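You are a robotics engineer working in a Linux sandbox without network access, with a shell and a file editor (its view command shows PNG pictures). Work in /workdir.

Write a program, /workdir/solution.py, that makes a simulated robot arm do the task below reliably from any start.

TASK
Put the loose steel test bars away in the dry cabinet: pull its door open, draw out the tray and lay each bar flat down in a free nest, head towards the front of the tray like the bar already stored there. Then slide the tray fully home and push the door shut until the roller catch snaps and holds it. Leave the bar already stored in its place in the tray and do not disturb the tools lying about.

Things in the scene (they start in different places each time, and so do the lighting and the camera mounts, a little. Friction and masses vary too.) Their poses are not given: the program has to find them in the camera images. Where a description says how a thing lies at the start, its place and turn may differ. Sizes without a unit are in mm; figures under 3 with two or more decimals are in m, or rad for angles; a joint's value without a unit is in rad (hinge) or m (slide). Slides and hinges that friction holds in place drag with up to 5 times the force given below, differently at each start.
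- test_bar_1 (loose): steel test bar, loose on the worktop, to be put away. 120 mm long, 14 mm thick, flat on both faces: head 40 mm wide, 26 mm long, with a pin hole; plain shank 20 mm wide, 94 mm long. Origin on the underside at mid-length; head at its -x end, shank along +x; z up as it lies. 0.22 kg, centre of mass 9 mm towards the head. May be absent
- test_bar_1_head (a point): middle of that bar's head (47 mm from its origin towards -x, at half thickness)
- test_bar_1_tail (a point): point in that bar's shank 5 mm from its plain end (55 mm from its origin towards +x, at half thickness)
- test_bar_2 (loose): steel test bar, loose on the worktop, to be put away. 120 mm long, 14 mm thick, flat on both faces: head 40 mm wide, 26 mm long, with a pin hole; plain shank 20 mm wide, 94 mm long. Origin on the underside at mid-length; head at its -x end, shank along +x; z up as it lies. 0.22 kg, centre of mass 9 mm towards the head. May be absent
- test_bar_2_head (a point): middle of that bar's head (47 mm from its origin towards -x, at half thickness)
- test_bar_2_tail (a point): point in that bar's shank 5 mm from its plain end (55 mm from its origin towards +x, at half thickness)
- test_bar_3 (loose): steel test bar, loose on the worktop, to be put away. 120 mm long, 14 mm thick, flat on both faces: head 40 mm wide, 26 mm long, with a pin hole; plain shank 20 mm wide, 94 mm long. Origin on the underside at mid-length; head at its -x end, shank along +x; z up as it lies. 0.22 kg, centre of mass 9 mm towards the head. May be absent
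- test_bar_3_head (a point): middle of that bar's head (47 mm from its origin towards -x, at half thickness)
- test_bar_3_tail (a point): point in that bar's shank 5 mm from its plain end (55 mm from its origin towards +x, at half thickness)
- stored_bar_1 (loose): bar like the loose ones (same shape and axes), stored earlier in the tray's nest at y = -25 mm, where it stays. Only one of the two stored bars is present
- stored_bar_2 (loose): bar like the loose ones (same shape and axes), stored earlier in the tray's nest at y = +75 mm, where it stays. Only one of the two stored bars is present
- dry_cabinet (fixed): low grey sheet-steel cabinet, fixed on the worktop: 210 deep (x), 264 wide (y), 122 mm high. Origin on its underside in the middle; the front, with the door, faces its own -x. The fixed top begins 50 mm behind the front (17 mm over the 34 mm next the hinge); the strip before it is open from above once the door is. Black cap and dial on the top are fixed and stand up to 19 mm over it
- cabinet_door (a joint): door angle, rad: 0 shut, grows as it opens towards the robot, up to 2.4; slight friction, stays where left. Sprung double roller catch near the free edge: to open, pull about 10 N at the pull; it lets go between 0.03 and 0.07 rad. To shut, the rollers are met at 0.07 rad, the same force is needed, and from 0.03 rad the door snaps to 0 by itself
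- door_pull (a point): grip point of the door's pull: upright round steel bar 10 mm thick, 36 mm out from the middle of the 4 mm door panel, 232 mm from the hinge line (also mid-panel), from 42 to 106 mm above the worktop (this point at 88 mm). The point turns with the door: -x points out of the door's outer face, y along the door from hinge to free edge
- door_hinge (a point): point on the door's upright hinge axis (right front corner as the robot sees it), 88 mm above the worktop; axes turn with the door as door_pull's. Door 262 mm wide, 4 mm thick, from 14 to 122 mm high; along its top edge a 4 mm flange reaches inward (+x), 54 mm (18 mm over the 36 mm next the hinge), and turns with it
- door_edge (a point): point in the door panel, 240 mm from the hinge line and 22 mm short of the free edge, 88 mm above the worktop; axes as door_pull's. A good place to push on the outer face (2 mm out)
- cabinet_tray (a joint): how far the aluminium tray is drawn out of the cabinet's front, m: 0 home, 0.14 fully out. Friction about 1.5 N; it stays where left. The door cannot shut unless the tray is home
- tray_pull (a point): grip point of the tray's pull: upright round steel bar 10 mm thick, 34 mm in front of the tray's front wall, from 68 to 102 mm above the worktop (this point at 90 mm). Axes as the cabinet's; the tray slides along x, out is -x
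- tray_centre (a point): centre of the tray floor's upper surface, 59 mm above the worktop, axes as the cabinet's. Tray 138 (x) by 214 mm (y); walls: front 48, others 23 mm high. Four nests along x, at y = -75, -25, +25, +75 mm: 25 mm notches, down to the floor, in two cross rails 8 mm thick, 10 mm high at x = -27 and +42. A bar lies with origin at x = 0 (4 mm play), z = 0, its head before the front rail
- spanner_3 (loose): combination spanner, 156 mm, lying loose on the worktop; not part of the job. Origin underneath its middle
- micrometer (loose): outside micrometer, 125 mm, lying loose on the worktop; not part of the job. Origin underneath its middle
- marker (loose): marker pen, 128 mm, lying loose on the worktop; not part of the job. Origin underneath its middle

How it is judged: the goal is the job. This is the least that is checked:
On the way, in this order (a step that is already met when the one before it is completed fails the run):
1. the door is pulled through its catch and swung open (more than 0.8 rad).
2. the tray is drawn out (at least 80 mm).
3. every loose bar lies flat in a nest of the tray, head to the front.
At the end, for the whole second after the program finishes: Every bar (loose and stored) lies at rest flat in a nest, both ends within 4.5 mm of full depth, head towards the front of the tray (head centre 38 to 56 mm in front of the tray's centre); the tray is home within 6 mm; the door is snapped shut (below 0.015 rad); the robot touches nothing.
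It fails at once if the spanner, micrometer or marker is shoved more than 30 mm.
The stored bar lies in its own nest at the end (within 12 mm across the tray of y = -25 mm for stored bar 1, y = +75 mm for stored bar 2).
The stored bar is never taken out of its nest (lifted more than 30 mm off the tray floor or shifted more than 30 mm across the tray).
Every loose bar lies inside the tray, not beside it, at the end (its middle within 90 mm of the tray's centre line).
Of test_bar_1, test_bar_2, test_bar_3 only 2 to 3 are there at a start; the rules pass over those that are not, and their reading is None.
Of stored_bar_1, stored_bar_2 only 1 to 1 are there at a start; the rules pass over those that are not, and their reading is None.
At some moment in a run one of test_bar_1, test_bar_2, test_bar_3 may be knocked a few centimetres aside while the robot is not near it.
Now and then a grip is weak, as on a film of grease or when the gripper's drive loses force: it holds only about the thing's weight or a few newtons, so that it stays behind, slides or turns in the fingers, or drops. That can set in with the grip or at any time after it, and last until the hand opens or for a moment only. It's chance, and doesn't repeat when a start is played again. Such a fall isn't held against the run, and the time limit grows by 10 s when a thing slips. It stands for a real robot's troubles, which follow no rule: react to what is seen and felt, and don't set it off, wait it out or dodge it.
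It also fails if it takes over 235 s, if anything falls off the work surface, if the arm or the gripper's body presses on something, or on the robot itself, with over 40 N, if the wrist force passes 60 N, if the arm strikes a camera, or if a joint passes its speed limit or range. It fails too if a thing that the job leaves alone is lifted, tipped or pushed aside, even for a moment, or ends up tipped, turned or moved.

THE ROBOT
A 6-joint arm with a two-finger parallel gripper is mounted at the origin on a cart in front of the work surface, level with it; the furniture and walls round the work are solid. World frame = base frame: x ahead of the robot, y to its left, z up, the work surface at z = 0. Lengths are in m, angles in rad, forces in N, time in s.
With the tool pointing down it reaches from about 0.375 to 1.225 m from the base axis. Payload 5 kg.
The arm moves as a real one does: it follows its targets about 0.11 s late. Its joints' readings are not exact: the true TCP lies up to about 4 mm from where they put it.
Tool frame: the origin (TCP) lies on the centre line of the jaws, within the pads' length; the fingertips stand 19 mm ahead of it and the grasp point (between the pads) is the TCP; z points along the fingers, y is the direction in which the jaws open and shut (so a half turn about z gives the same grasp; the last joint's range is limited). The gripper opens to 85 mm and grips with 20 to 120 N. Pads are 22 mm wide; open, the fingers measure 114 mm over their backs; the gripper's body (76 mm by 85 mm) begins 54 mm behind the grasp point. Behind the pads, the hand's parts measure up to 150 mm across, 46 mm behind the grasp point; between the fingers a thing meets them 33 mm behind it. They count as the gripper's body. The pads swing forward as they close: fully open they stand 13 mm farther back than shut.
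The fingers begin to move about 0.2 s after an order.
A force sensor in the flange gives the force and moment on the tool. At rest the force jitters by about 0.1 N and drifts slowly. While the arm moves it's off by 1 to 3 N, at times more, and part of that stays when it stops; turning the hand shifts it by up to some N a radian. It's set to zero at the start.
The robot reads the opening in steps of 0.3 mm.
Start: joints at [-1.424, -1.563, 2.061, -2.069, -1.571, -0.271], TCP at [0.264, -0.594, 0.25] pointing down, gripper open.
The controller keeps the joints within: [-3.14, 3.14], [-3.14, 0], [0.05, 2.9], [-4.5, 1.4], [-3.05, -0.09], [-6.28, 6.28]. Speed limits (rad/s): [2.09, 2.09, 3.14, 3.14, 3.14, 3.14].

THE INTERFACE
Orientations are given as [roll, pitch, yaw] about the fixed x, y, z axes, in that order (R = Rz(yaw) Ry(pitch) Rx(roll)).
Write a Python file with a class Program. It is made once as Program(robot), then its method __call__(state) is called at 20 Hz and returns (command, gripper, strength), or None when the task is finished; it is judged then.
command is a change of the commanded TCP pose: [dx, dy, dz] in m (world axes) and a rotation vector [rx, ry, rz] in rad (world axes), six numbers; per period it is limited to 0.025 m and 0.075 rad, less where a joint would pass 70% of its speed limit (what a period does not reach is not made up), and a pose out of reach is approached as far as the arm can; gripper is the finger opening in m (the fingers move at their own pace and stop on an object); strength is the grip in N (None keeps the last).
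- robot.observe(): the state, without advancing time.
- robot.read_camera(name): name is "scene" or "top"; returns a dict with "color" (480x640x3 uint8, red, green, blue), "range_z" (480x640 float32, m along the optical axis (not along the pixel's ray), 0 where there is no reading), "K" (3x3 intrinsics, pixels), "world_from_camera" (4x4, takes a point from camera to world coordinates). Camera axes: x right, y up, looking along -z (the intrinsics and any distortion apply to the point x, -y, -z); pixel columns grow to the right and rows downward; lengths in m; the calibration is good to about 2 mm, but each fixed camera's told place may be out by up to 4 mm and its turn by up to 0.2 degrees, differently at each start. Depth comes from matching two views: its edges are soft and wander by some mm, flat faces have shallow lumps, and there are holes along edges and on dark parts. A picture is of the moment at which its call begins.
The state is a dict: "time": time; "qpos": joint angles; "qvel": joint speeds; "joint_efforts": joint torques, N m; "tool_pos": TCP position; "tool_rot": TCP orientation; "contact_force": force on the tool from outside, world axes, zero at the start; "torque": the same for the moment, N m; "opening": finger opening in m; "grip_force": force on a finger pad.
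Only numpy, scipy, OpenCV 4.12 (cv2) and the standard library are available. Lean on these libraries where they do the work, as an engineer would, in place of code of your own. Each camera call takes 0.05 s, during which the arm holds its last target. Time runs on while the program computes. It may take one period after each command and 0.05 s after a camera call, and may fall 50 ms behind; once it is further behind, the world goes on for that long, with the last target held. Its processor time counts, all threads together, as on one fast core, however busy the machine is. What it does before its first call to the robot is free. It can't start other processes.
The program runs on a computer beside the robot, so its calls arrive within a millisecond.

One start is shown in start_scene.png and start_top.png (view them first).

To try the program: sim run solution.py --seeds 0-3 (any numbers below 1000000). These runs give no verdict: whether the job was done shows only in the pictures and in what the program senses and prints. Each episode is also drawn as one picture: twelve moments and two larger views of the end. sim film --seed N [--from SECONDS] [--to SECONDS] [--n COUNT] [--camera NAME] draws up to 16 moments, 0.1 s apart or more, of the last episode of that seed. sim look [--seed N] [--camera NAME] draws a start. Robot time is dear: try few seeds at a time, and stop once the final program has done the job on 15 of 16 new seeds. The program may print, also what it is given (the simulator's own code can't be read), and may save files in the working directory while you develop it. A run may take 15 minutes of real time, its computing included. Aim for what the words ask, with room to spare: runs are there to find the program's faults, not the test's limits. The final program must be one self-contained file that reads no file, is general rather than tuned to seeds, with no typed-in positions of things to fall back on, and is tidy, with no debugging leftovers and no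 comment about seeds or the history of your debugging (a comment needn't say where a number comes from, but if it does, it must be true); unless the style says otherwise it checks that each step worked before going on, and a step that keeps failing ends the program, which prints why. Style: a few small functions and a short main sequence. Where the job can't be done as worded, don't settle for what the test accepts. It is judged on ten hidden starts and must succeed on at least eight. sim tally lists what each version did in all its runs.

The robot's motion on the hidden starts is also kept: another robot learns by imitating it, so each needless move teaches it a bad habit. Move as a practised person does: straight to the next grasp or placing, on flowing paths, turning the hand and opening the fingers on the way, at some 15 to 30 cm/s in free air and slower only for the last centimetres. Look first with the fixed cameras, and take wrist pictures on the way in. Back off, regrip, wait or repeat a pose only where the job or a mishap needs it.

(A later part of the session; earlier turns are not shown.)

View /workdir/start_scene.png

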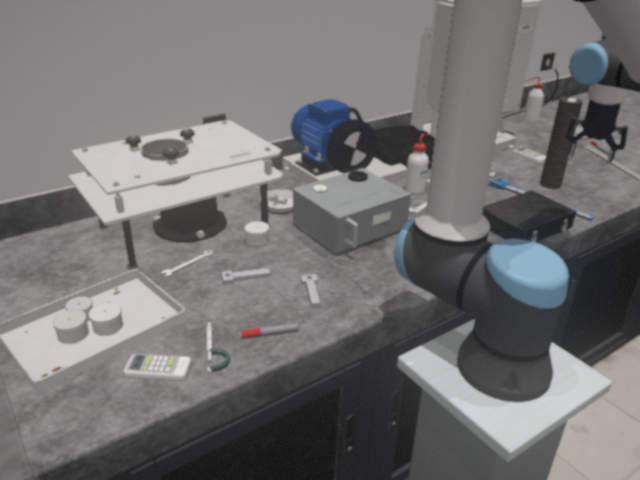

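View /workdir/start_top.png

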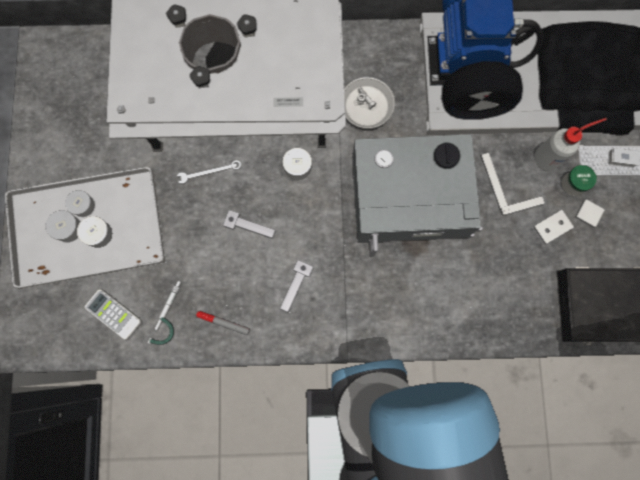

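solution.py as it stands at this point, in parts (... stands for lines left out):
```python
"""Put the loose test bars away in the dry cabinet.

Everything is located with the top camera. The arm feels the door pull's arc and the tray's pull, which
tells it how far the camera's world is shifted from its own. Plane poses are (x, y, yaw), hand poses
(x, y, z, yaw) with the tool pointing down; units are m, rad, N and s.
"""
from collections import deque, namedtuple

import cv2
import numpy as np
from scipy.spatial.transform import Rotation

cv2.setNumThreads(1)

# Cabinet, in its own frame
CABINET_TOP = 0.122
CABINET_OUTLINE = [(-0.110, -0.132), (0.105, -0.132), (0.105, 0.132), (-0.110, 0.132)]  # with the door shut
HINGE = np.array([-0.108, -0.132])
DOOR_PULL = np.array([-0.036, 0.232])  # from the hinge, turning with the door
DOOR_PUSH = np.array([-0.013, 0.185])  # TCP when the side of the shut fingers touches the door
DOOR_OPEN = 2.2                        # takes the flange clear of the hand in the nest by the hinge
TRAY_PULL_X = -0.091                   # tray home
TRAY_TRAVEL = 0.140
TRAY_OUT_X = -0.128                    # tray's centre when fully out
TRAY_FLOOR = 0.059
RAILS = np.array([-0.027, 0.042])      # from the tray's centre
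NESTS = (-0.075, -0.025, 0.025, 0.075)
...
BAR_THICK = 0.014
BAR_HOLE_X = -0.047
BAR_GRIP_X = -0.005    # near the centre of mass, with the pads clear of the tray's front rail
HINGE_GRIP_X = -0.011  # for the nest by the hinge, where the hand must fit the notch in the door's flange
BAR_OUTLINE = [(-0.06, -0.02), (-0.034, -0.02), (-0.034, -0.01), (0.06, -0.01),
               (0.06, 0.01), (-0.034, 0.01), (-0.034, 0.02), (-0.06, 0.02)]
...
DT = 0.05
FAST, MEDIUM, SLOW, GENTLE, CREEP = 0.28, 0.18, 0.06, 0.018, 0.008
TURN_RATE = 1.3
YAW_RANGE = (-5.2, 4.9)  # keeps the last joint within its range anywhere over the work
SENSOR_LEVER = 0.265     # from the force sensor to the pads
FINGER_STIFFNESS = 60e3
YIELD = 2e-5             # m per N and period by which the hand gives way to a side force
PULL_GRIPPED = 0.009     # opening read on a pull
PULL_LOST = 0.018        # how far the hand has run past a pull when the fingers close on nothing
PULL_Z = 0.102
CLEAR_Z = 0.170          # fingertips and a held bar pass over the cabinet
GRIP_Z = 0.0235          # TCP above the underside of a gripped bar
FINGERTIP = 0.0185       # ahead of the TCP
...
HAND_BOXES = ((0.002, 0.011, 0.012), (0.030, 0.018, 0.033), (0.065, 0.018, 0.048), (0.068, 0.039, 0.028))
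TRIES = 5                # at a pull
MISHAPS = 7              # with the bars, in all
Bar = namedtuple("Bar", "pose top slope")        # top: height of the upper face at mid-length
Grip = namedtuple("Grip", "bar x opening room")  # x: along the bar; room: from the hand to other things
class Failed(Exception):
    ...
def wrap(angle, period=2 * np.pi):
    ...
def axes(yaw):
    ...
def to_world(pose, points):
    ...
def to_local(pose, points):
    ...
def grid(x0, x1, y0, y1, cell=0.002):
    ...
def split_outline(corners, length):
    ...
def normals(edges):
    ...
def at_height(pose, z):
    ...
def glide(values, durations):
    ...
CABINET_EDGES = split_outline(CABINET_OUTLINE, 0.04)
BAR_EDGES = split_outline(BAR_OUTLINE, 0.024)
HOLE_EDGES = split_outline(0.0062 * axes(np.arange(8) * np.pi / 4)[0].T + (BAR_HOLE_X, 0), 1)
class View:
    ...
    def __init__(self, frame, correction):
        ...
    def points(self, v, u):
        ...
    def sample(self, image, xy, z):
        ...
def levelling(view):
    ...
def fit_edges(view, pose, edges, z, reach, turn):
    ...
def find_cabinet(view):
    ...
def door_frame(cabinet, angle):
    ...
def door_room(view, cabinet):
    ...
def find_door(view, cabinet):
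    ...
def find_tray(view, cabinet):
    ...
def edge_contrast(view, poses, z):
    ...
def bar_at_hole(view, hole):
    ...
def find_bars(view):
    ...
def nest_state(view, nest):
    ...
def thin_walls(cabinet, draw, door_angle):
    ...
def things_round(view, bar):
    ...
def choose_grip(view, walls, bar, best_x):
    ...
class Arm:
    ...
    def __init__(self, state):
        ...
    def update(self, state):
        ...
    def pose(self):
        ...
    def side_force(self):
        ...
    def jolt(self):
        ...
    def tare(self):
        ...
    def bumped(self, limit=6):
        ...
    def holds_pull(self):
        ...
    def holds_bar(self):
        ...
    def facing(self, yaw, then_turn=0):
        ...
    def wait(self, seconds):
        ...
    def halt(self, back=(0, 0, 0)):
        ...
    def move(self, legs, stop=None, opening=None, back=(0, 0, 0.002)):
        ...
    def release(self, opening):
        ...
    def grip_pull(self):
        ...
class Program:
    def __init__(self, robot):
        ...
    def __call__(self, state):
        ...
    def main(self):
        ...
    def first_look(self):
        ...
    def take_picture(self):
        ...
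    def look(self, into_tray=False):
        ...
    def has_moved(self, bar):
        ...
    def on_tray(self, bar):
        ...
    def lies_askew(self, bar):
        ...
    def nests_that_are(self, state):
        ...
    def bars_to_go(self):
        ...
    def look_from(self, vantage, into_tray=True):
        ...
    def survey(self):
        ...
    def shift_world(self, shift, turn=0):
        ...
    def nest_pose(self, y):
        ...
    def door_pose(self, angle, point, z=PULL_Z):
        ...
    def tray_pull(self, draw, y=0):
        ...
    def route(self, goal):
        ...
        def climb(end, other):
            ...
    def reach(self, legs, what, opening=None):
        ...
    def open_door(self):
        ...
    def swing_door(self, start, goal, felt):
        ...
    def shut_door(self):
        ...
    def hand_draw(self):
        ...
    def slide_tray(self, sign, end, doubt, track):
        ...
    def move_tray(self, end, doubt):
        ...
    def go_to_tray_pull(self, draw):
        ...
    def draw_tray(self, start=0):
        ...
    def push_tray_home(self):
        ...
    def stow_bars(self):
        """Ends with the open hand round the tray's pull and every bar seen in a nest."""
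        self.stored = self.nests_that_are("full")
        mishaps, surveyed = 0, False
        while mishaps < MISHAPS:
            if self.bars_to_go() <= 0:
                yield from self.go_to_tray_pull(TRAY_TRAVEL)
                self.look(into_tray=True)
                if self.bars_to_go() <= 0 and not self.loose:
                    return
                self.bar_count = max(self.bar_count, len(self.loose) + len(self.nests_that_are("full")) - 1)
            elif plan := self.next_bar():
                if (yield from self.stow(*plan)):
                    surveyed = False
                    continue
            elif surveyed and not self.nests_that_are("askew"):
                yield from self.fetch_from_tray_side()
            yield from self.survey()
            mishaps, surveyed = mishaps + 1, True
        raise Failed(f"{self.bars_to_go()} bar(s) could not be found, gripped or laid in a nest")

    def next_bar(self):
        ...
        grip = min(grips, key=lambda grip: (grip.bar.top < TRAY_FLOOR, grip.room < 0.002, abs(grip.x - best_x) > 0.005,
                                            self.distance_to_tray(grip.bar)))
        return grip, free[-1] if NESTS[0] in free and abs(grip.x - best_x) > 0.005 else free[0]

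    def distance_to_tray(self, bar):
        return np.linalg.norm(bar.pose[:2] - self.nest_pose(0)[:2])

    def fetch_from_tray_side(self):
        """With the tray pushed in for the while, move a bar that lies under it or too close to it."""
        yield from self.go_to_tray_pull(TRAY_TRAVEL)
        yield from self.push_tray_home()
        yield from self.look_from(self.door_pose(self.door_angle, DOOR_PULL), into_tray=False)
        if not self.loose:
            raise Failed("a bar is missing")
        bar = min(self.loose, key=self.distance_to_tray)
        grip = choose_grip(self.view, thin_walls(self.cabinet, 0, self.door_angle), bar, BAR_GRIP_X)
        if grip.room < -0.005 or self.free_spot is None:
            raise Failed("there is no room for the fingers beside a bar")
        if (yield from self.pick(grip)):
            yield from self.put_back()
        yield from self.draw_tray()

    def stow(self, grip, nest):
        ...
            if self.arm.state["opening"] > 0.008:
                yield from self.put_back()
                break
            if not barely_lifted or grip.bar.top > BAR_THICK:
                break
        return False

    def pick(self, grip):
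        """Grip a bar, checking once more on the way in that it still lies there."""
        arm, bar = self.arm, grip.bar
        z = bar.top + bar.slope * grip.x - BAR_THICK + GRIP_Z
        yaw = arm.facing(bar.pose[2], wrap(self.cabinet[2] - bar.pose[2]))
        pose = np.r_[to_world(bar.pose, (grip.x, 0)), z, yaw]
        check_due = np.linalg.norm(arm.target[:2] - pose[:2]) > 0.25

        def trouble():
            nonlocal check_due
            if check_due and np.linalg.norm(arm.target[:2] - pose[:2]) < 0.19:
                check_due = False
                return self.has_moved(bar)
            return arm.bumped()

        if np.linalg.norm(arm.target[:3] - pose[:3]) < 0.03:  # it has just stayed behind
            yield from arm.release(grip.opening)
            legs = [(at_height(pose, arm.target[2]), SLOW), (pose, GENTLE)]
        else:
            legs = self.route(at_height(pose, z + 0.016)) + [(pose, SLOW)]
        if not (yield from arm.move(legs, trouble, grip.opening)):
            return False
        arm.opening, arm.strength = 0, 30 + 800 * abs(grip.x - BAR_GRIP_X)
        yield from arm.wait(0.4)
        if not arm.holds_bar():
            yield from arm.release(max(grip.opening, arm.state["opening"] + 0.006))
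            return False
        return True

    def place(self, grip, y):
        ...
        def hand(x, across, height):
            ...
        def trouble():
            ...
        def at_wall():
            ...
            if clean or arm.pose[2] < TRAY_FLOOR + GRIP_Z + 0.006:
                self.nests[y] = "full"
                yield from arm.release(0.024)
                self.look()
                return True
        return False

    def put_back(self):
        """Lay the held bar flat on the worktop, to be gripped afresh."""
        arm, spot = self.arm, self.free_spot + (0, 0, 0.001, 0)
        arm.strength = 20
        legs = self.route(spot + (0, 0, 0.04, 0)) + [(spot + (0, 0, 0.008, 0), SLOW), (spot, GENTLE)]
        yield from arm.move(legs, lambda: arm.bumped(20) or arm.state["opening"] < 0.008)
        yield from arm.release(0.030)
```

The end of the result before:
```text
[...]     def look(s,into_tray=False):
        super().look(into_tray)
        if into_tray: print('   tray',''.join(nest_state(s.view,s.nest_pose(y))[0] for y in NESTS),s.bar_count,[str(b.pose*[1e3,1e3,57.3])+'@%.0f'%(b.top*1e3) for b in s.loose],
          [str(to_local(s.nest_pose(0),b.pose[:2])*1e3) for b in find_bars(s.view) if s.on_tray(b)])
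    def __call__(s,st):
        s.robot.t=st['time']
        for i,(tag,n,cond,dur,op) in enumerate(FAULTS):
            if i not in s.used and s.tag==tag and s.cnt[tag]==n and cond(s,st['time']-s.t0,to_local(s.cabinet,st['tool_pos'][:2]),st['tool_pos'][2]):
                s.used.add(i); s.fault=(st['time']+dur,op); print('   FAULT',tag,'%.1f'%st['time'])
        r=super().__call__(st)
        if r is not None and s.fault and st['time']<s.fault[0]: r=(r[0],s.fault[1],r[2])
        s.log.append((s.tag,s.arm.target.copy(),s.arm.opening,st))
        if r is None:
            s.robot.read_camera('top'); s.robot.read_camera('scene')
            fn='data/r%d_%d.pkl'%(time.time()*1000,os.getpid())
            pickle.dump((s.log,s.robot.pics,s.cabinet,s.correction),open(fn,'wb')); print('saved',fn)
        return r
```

```bash
cd /workdir && sed -n 300,535p solution.py
```

View /workdir/pics/look_1.png

View /workdir/pics/look_2.png

```text
    keep = (off_bar > 0.007) & (cv2.dilate(np.uint8(heights > 0.16), np.ones((11, 11))) == 0)
    if bar.top == BAR_THICK:  # thin bright tools show better in colour than in depth
        tool = (grey > 1.45 * np.median(grey)) & (off_bar > 0.004) & (heights < BAR_THICK)
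        heights[tool], keep[tool] = BAR_THICK, True
    eye = view.T[:3, 3]
    xy = eye[:2] + (xy - eye[:2]) * ((eye[2] - heights) / (eye[2] - bar.top))[..., None]
    return np.c_[xy[keep], heights[keep]]


def choose_grip(view, walls, bar, best_x):
    """The place on the shank, as near best_x as may be, and the opening that leave the hand room."""
    things = np.r_[things_round(view, bar), walls]
    x, y = to_local(bar.pose, things[:, :2]).T
    above_tips = things[:, 2] - (bar.top + bar.slope * np.clip(x, -0.02, 0.045) - BAR_THICK + GRIP_Z - FINGERTIP)
    layers = [(x[above_tips > low], np.abs(y[above_tips > low]), width, reach) for low, width, reach in HAND_BOXES]
    grips = []
    for opening in (0.036, 0.030) if bar.top == BAR_THICK else (0.036, 0.030, 0.025):
        for place in np.arange(-0.017, 0.045, 0.002):
            gaps = [np.maximum(np.abs(xs - place) - width, ys - opening / 2 - reach) for xs, ys, width, reach in layers]
            room = np.partition(np.concatenate(gaps + [[0.006] * 4]), 3)[3]  # three stray points may be noise
            grips.append(Grip(bar, place, opening, room))
    return max(grips, key=lambda grip: grip.room - 0.04 * abs(grip.x - best_x) + 0.2 * grip.opening)


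# ---------------------------------------------------------------- arm

class Arm:
    """The hand's targets and readings. Motions are generators that yield one target per period."""

    def __init__(self, state):
        self.state = self.zero = state
        self.recent = deque(maxlen=9)
        self.target = self.pose
        self.opening, self.strength = state["opening"], 20

    def update(self, state):
        self.state = state
        self.recent.append([-state["torque"][1] / SENSOR_LEVER, state["torque"][0] / SENSOR_LEVER,
                            state["contact_force"][2]])

    @property
    def pose(self):
        return np.r_[self.state["tool_pos"], self.state["tool_rot"][2]]

    @property
    def side_force(self):
        """Horizontal force on the pads, from the moment, which drifts less than the force does."""
        moment = self.state["torque"] - self.zero["torque"]
        return np.array([-moment[1], moment[0]]) / SENSOR_LEVER

    @property
    def jolt(self):
        """The part of the force that has only just set in."""
        return self.recent[-1] - np.median(self.recent, axis=0)

    def tare(self):
        self.zero = self.state

    def bumped(self, limit=6):
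        return self.jolt[2] > limit or np.linalg.norm(self.jolt[:2]) > 1.5 * limit

    def holds_pull(self):
        return 0.006 < self.state["opening"] < 0.014

    def holds_bar(self):
        return 0.017 < self.state["opening"] < 0.023

    def facing(self, yaw, then_turn=0):
        """The nearest hand yaw that puts the jaws as yaw does and leaves room for a further turn."""
        options = [option for option in wrap(yaw) + np.pi * np.arange(-2, 3)
                   if all(YAW_RANGE[0] < option + turn < YAW_RANGE[1] for turn in (0, then_turn))]
        return min(options, key=lambda option: abs(option - self.target[3]))

    def wait(self, seconds):
        for _ in range(round(seconds / DT)):
            yield self.target

    def halt(self, back=(0, 0, 0)):
        """Drop the lead that the target has on the hand, and give way a little."""
        yield np.r_[self.pose[:3] + back, self.target[3]]

    def move(self, legs, stop=None, opening=None, back=(0, 0, 0.002)):
        """Flow through the (pose, speed) legs, setting the opening on the way. False if stop() cut it short."""
        points = np.array([self.target] + [pose for pose, _ in legs])
        steps = np.diff(points, axis=0)
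        durations = np.maximum(np.linalg.norm(steps[:, :3], axis=1) / [speed for _, speed in legs],
                               np.abs(steps[:, 3]) / TURN_RATE)
        for period, target in enumerate(np.stack([glide(column, durations) for column in points.T], 1)):
            if period > 2 and stop and stop():  # the forces of what went before need a moment to fade
                yield from self.halt(back)
                return False
            if opening is not None and period == 8:
                self.opening = opening
            yield target
        return True

    def release(self, opening):
        """Open the fingers and wait until they have about got there."""
        self.opening = opening
        for _ in range(12):
            if self.state["opening"] > opening - 0.003:
                break
            yield self.target

    def grip_pull(self):
        """Close gently on a pull, centring the hand on it by feel. True if it is held."""
        yield from self.wait(0.05)
        self.tare()
        jaws, touched, self.strength = np.r_[axes(self.target[3])[1], 0, 0], False, 20
        for _ in range(50):
            self.opening = max(self.opening - 0.0012, 0)
            push, slack = self.side_force @ jaws[:2], self.state["opening"] - PULL_GRIPPED
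            if slack < 0.001 and abs(push) < 5:
                break
            shift = push * YIELD if slack < 0.001 else 0
            if slack >= 0.001 and abs(push) > 2 and not touched:
                touched, shift = True, np.sign(push) * (slack - 0.0004) / 2
            yield self.target + shift * jaws
        self.opening, self.strength = 0, 60
        for _ in range(8):
            yield self.target
            if self.state["grip_force"] > 15 or not self.holds_pull():
                break
        return self.holds_pull()


# ---------------------------------------------------------------- the job

class Program:
    def __init__(self, robot):
        self.robot, self.arm = robot, Arm(robot.observe())
        self.correction = self.cabinet = self.view = self.door_angle = self.bar_count = None
        self.nests = dict.fromkeys(NESTS, "hidden")
        self.stored = []       # nests that were full when the tray first came out
        self.loose = []        # bars in sight that are still to be put away
        self.free_spot = None  # hand pose at which a bar was last lifted off the worktop
        self.job = self.main()

    def __call__(self, state):
        arm = self.arm
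        arm.update(state)
        try:
            target = next(self.job)
        except StopIteration:
            return None
        except Failed as reason:
            print("Stopped:", reason)
            return None
        step = target - arm.target
        step /= max(1, np.linalg.norm(step[:3]) / 0.024, abs(step[3]) / 0.074)
        arm.target = arm.target + step
        return np.r_[step[:3], 0, 0, step[3]], arm.opening, arm.strength

    def main(self):
        self.first_look()
        yield from self.open_door()
        yield from self.draw_tray()
        yield from self.stow_bars()
        yield from self.push_tray_home()
        yield from self.shut_door()

    # Looking

    def first_look(self):
        frame = self.robot.read_camera("top")
        self.correction = levelling(View(frame, np.eye(4)))
        self.view = View(frame, self.correction)
        self.cabinet = find_cabinet(self.view)
        self.bar_count = len(find_bars(self.view))

    def take_picture(self):
        self.view = View(self.robot.read_camera("top"), self.correction)
        return self.view

    def look(self, into_tray=False):
        """Update the loose bars from a new picture and, with the hand out of the tray, the nests."""
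        view = self.take_picture()
        for y in NESTS if into_tray else ():
            state = nest_state(view, self.nest_pose(y))
            if state != "hidden" and y not in self.stored:
                self.nests[y] = state
        bars = find_bars(view)
        self.loose = [bar for bar in bars if not self.on_tray(bar)]
        if into_tray and len(self.loose) < self.bars_to_go():
            self.loose += [bar for bar in bars if self.on_tray(bar) and self.lies_askew(bar)]

    def has_moved(self, bar):
        """Whether a new picture shows the bar's place but not the bar in it."""
        self.look()
        place = self.view.sample(self.view.height, to_world(bar.pose, grid(-0.07, 0.07, -0.03, 0.03)), bar.top)
        return place.max() < 0.05 and not any(
            np.linalg.norm(seen.pose[:2] - bar.pose[:2]) < 0.003 and abs(wrap(seen.pose[2] - bar.pose[2])) < 0.05
            for seen in self.loose)

    def on_tray(self, bar):
        x, y = to_local(self.nest_pose(0), bar.pose[:2])
        return abs(x) < 0.075 and abs(y) < 0.11 and bar.top > 0.04

    def lies_askew(self, bar):
        """Whether a bar on the tray is surely not one that lies in a nest."""
        hole = to_world(bar.pose, (BAR_HOLE_X, 0))
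        if any(np.linalg.norm(to_local(self.nest_pose(y), hole) - (BAR_HOLE_X, 0)) < 0.012
               for y in self.nests_that_are("full")):
            return False
        crosswise = abs(wrap(bar.pose[2] - self.cabinet[2])) > 0.15
        raised = bar.top + 0.047 * abs(bar.slope) > TRAY_FLOOR + BAR_THICK + 0.006
        return bar.top > TRAY_FLOOR + 0.01 and (crosswise or raised)

    def nests_that_are(self, state):
        return [y for y in NESTS if self.nests[y] == state]

    def bars_to_go(self):
        return self.bar_count + 1 - len(self.nests_that_are("full"))

    def look_from(self, vantage, into_tray=True):
        yield from self.arm.move(self.route(np.r_[vantage[:2], CLEAR_Z, self.arm.target[3]]))
        yield from self.arm.wait(0.1)
        self.look(into_tray)

    def survey(self):
        """After a mishap, move aside until every bar is accounted for, and see that the tray is still out."""
        over_worktop = to_local(self.cabinet, self.arm.target[:2])[1] > 0.17
        if over_worktop:
            yield from self.look_from(self.tray_pull(TRAY_TRAVEL))
        if not over_worktop or len(self.loose) != self.bars_to_go():
            yield from self.look_from(self.door_pose(self.door_angle, DOOR_PULL))
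        draw = find_tray(self.view, self.cabinet)
        if draw and draw < TRAY_TRAVEL - 0.003:
            yield from self.draw_tray(draw)

    def shift_world(self, shift, turn=0):
        """Correct what the camera tells by what the arm has felt: a shift, and a turn about the cabinet."""
        fix, centre = np.eye(4), self.cabinet[:2]
        fix[:2, :2] = axes(turn).T
        fix[:2, 3] = centre + shift - fix[:2, :2] @ centre
        self.correction = fix @ self.correction
```

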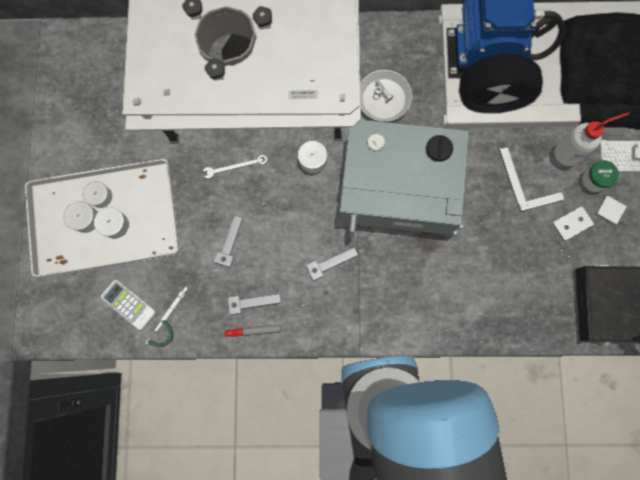

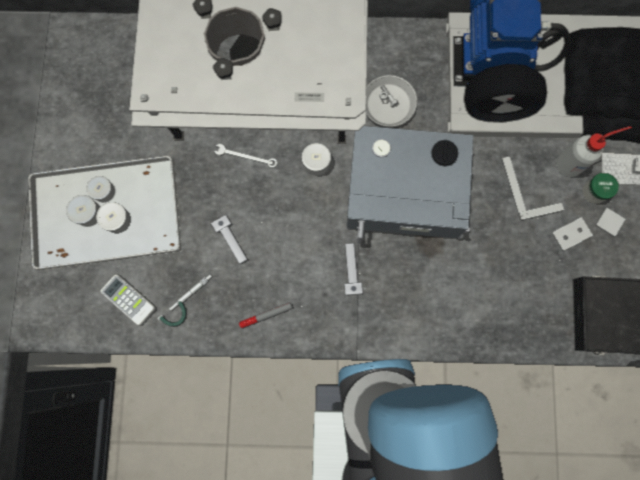

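```bash
cd /workdir && sim film --seed 108 --from 22 --to 70 --n 16 --camera top; cat v.py; cat t1.py; ls data | head -80
```

```text
picture: /workdir/pics/part_3_108.png
import pickle,cv2,numpy as np
def load(s): return pickle.load(open(f'data/s{s}.pkl','rb'))
def cloud(c):
    K=c['K'];z=c['range_z'];v,u=np.mgrid[:480,:640]
    p=np.stack([(u-K[0,2])/K[0,0]*z,-(v-K[1,2])/K[1,1]*z,-z],-1)
    T=c['world_from_camera'];w=p@T[:3,:3].T+T[:3,3];w[z==0]=np.nan
    return w
def hm(h,lo,hi):
    im=cv2.applyColorMap(np.clip((np.nan_to_num(h)-lo)/(hi-lo)*255,0,255).astype(np.uint8),cv2.COLORMAP_TURBO);im[np.isnan(h)]=0;return im
def up(im,k): return cv2.resize(im,None,fx=k,fy=k,interpolation=cv2.INTER_NEAREST)
def ortho(c,z,x0,x1,y0,y1,res,img=None,pose=(0,0,0)):
    X,Y=np.meshgrid(np.arange(x1,x0,-res),np.arange(y1,y0,-res),indexing='ij')
    cs,sn=np.cos(pose[2]),np.sin(pose[2])
    P=np.stack([pose[0]+cs*X-sn*Y,pose[1]+sn*X+cs*Y,np.full_like(X,z)],-1);T=c['world_from_camera'];K=c['K']
    p=(P-T[:3,3])@T[:3,:3]
    u=K[0,0]*p[...,0]/-p[...,2]+K[0,2];v=K[1,1]*p[...,1]/p[...,2]+K[1,2]
    return cv2.remap(c['color'][...,::-1] if img is None else img,u.astype('f4'),v.astype('f4'),cv2.INTER_CUBIC)
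import glob,time,solution as S
from v import *
from solution import *
np.set_printoptions(precision=1,suppress=True,linewidth=200)
for s in range(12):
    d=load(s);out=[]
    for c in d['top']:
        L=levelling(View(c,np.eye(4)));t0=time.time();V=View(c,L);t1=time.time();B=find_bars(V);t2=time.time();G=[choose_grip(V,thin_walls(find_cabinet(V),.14),b,BAR_GRIP_X) for b in B];t3=time.time();out.append(len(B))
    print(s,out,'%.3f %.3f %.3f'%(t1-t0,t2-t1,t3-t2),round(door_room(V,find_cabinet(V)),2),[(str(g.bar.pose*[1e3,1e3,57.3]),round(g.x*1e3),g.opening,round(g.room*1e3)) for g in G])
for f in glob.glob('e2_*.pkl'):
    log,pics,cab,L=pickle.load(open(f,'rb'))
    for k,p in pics.items():
        V=View(p[0],L);t=time.time()
        print(k,find_door(V,cab),round(time.time()-t,3),[nest_state(V,np.r_[to_world(cab,(TRAY_OUT_X,y)),cab[2]]) for y in NESTS],[(str(to_local(cab,b.pose[:2])*1e3),round(b.top*1e3),round(b.slope,2)) for b in find_bars(V)])
run0.pkl
run1.pkl
run10.pkl
run11.pkl
run12.pkl
run13.pkl
run14.pkl
run15.pkl
run16.pkl
run17.pkl
run18.pkl
run2.pkl
run3.pkl
run4.pkl
run5.pkl
run6.pkl
run7.pkl
run8.pkl
run9.pkl
s0.pkl
s1.pkl
s10.pkl
s11.pkl
s2.pkl
s3.pkl
s4.pkl
s5.pkl
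s6.pkl
s7.pkl
s8.pkl
s9.pkl
```

View /workdir/pics/part_3_108.png

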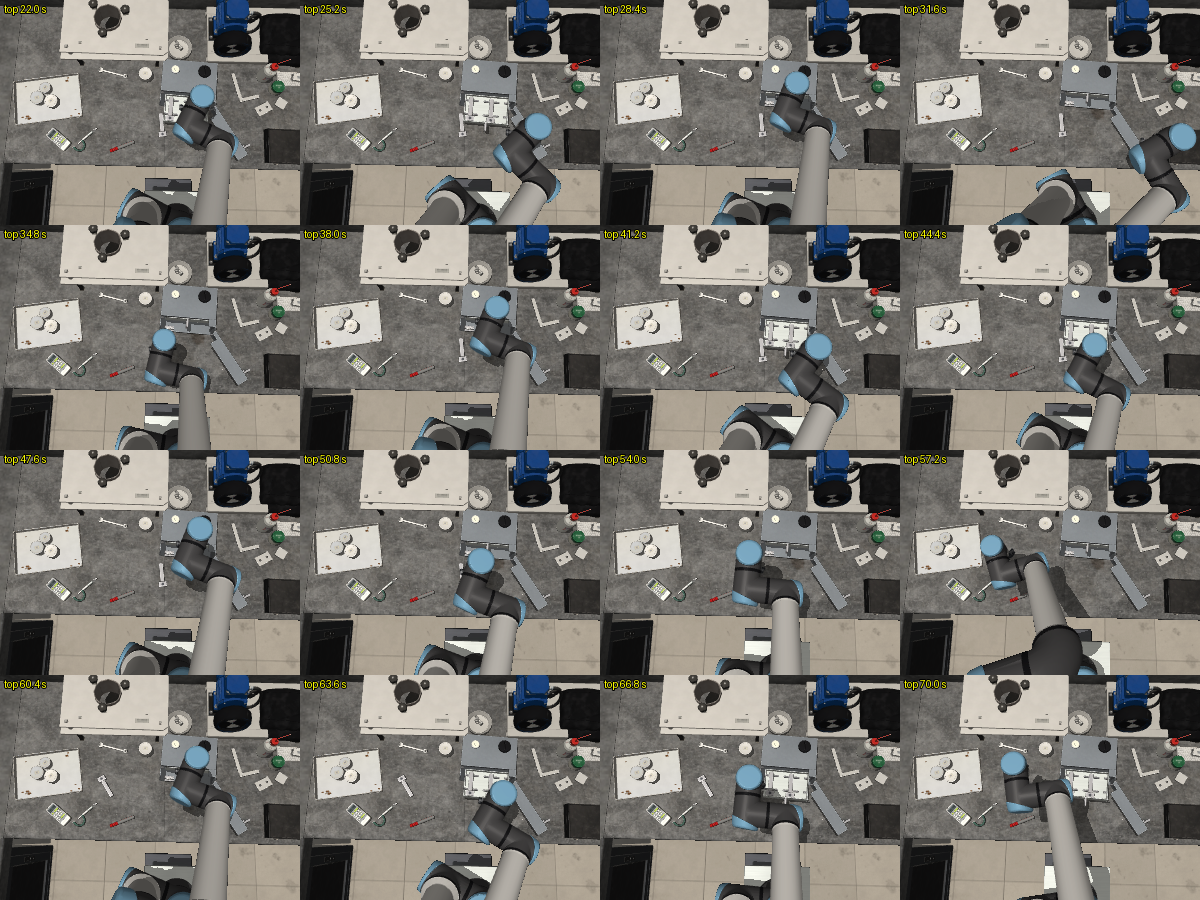

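```bash
cd /workdir && sim film --seed 108 --from 32.4 --to 37 --n 16 --camera scene
```

```text
picture: /workdir/pics/part_4_108.png
```

View /workdir/pics/part_4_108.png

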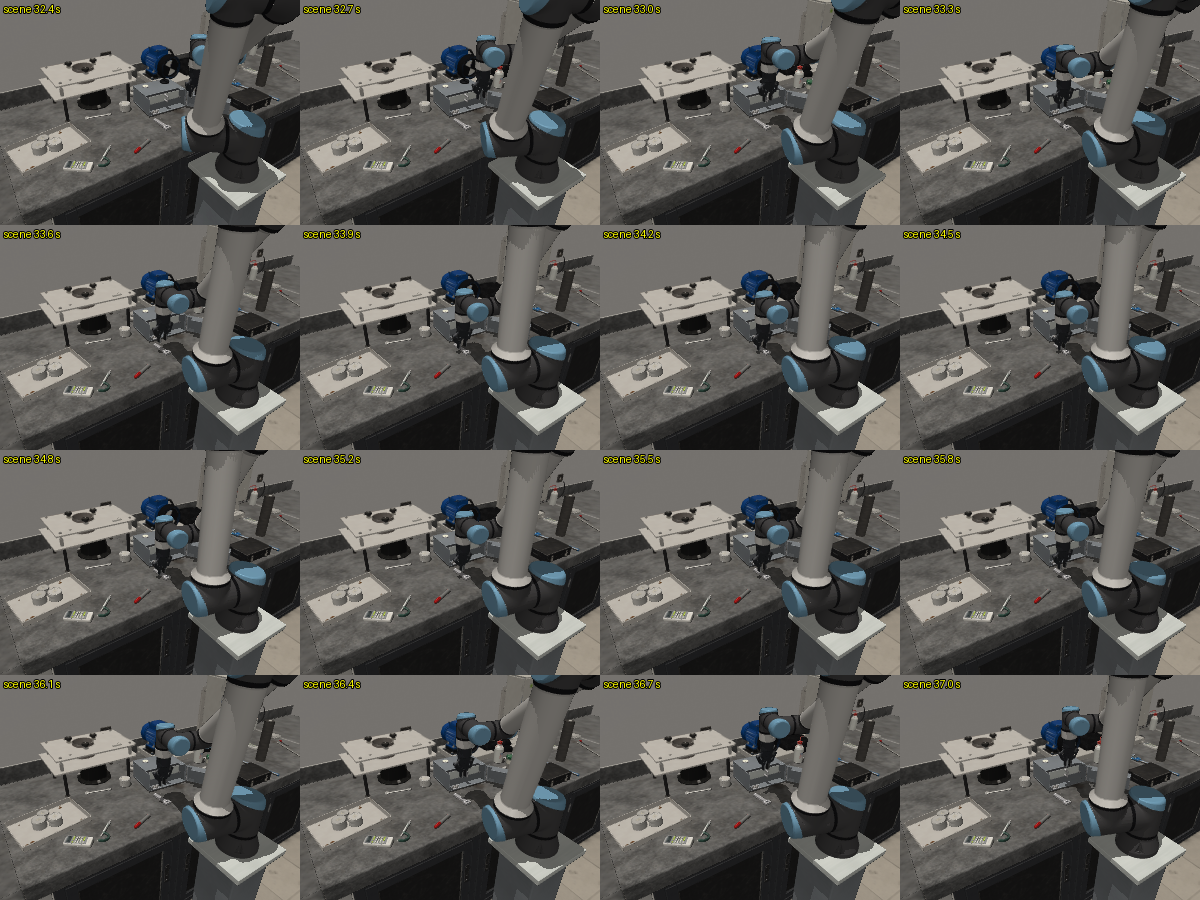

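```bash
cd /workdir && cp solution.py v20.bak && cat ed.py && python3 - <<'P'
from ed import *
rep('''# ---------------------------------------------------------------- arm
''','''def way_to_bare_worktop(view, cabinet, bar):
    """A short shift that leaves a bar well to the side of the tray, with bare worktop all round it."""
    cell = 0.004
    xy = to_world(bar.pose, grid(-0.3, 0.3, -0.3, 0.3, cell))
    heights, grey = (view.sample(image, xy, 0) for image in (view.height, view.grey))
    flat = cv2.medianBlur(np.uint8(np.abs(heights) < 0.005), 3) > 0
    by_tall_thing = cv2.dilate(np.uint8(heights > 0.03), np.ones((15, 15))) > 0
    bare = flat & ~by_tall_thing & (grey < 1.45 * np.median(grey[flat]))
    room = cv2.distanceTransform(np.pad(np.uint8(bare), 1), cv2.DIST_L2, 3)[1:-1, 1:-1] * cell
    room = cv2.erode(room, np.ones((25, 1))) * (to_local(cabinet, xy)[..., 1] > 0.21)
    score = np.minimum(room, 0.045) - 0.05 * np.linalg.norm(xy - bar.pose[:2], axis=2)
    best = np.unravel_index(score.argmax(), score.shape)
    if room[best] < 0.028:
        raise Failed("there is no bare worktop to move a bar to")
    return xy[best] - bar.pose[:2]


# ---------------------------------------------------------------- arm
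''')
rep('''        yield from self.open_door()
        yield from self.draw_tray()
''','''        yield from self.open_door()
        self.look()
        if self.tray_would_crowd_a_bar():
            yield from self.move_bar_aside()
        yield from self.draw_tray()
''')
rep('''                if (yield from self.stow(*plan)):
                    surveyed = False
                    continue
            elif surveyed and not self.nests_that_are("askew"):
                yield from self.fetch_from_tray_side()
''','''                if (yield from self.carry(plan[0], partial(self.place, *plan))):
                    surveyed = False
                    continue
            elif surveyed and not self.nests_that_are("askew"):
                yield from self.fetch_from_tray_side()
                surveyed = False
                continue
''')
rep('''from collections import deque, namedtuple
''','''from collections import deque, namedtuple
from functools import partial
''')
between('''    def fetch_from_tray_side(self):''','''    def pick(self, grip):''','''    def grip_by_tray(self, draw):
        """The grip on the bar nearest to the tray, were the tray drawn out so far."""
        if not self.loose:
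            raise Failed("a bar is missing")
        bar = min(self.loose, key=self.distance_to_tray)
        return choose_grip(self.view, thin_walls(self.cabinet, draw, self.door_angle), bar, BAR_GRIP_X)

    def tray_would_crowd_a_bar(self):
        if not self.loose:
            return False
        room = self.grip_by_tray(TRAY_TRAVEL).room
        return room < 0 and room < self.grip_by_tray(0).room - 0.002

    def move_bar_aside(self):
        """With the tray in, move the bar nearest to it to where it can be gripped with the tray out."""
        for _ in range(TRIES):
            grip = self.grip_by_tray(0)
            if grip.room < -0.005:
                raise Failed("there is no room for the fingers beside a bar")
            shift = np.r_[way_to_bare_worktop(self.view, self.cabinet, grip.bar), 0, 0]
            if (yield from self.carry(grip, lambda: self.lay_on_worktop(self.arm.target + shift))):
                return
            yield from self.look_from(self.door_pose(self.door_angle, DOOR_PULL), into_tray=False)
            if not self.tray_would_crowd_a_bar():
                return
        raise Failed("a bar could not be moved out of the tray's way")

    def fetch_from_tray_side(self):
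        """Push the tray in for the while, to move a bar that has come to lie under it or too close to it."""
        yield from self.go_to_tray_pull(TRAY_TRAVEL)
        yield from self.push_tray_home()
        yield from self.look_from(self.door_pose(self.door_angle, DOOR_PULL), into_tray=False)
        yield from self.move_bar_aside()
        yield from self.draw_tray()

    def carry(self, grip, lay_down):
        """Pick a bar and lay it down. One that is held badly is put back; one that stays behind is gripped again."""
        for _ in range(2):
            if not (yield from self.pick(grip)):
                return False
            gripped_at = self.arm.target
            if grip.bar.top == BAR_THICK:
                self.free_spot = gripped_at
            level = abs(grip.bar.slope) < 0.04
            if level and (yield from lay_down()):
                return True
            barely_lifted = np.linalg.norm((self.arm.pose - gripped_at)[:3]) < 0.025
            yield from self.arm.wait(0.15)
            if self.arm.state["opening"] > 0.008:
                yield from self.put_back()
                break
            if not barely_lifted or grip.bar.top > BAR_THICK:
                break
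        return False

''')
s=open('solution.py').read()
save()
P
grep -n "def put_back" -A10 solution.py; grep -n "def pick" -B3 -A3 solution.py
```

```text
s=open('solution.py').read()
def rep(a,b):
    global s
    assert s.count(a)==1,(s.count(a),a)
    s=s.replace(a,b)
def between(a,b,new):
    global s
    i=s.index(a); j=s.index(b,i) if b else len(s)
    s=s[:i]+new+s[j:]
def save(): open('solution.py','w').write(s)
864:    def put_back(self):
865-        """Lay the held bar flat on the worktop, to be gripped afresh."""
866-        arm, spot = self.arm, self.free_spot + (0, 0, 0.001, 0)
867-        arm.strength = 20
868-        legs = self.route(spot + (0, 0, 0.04, 0)) + [(spot + (0, 0, 0.008, 0), SLOW), (spot, GENTLE)]
869-        yield from arm.move(legs, lambda: arm.bumped(20) or arm.state["opening"] < 0.008)
870-        yield from arm.release(0.030)
799-                break
800-        return False
801-
802:    def pick(self, grip):
803-        """Grip a bar, checking once more on the way in that it still lies there."""
804-        arm, bar = self.arm, grip.bar
805-        z = bar.top + bar.slope * grip.x - BAR_THICK + GRIP_Z
```

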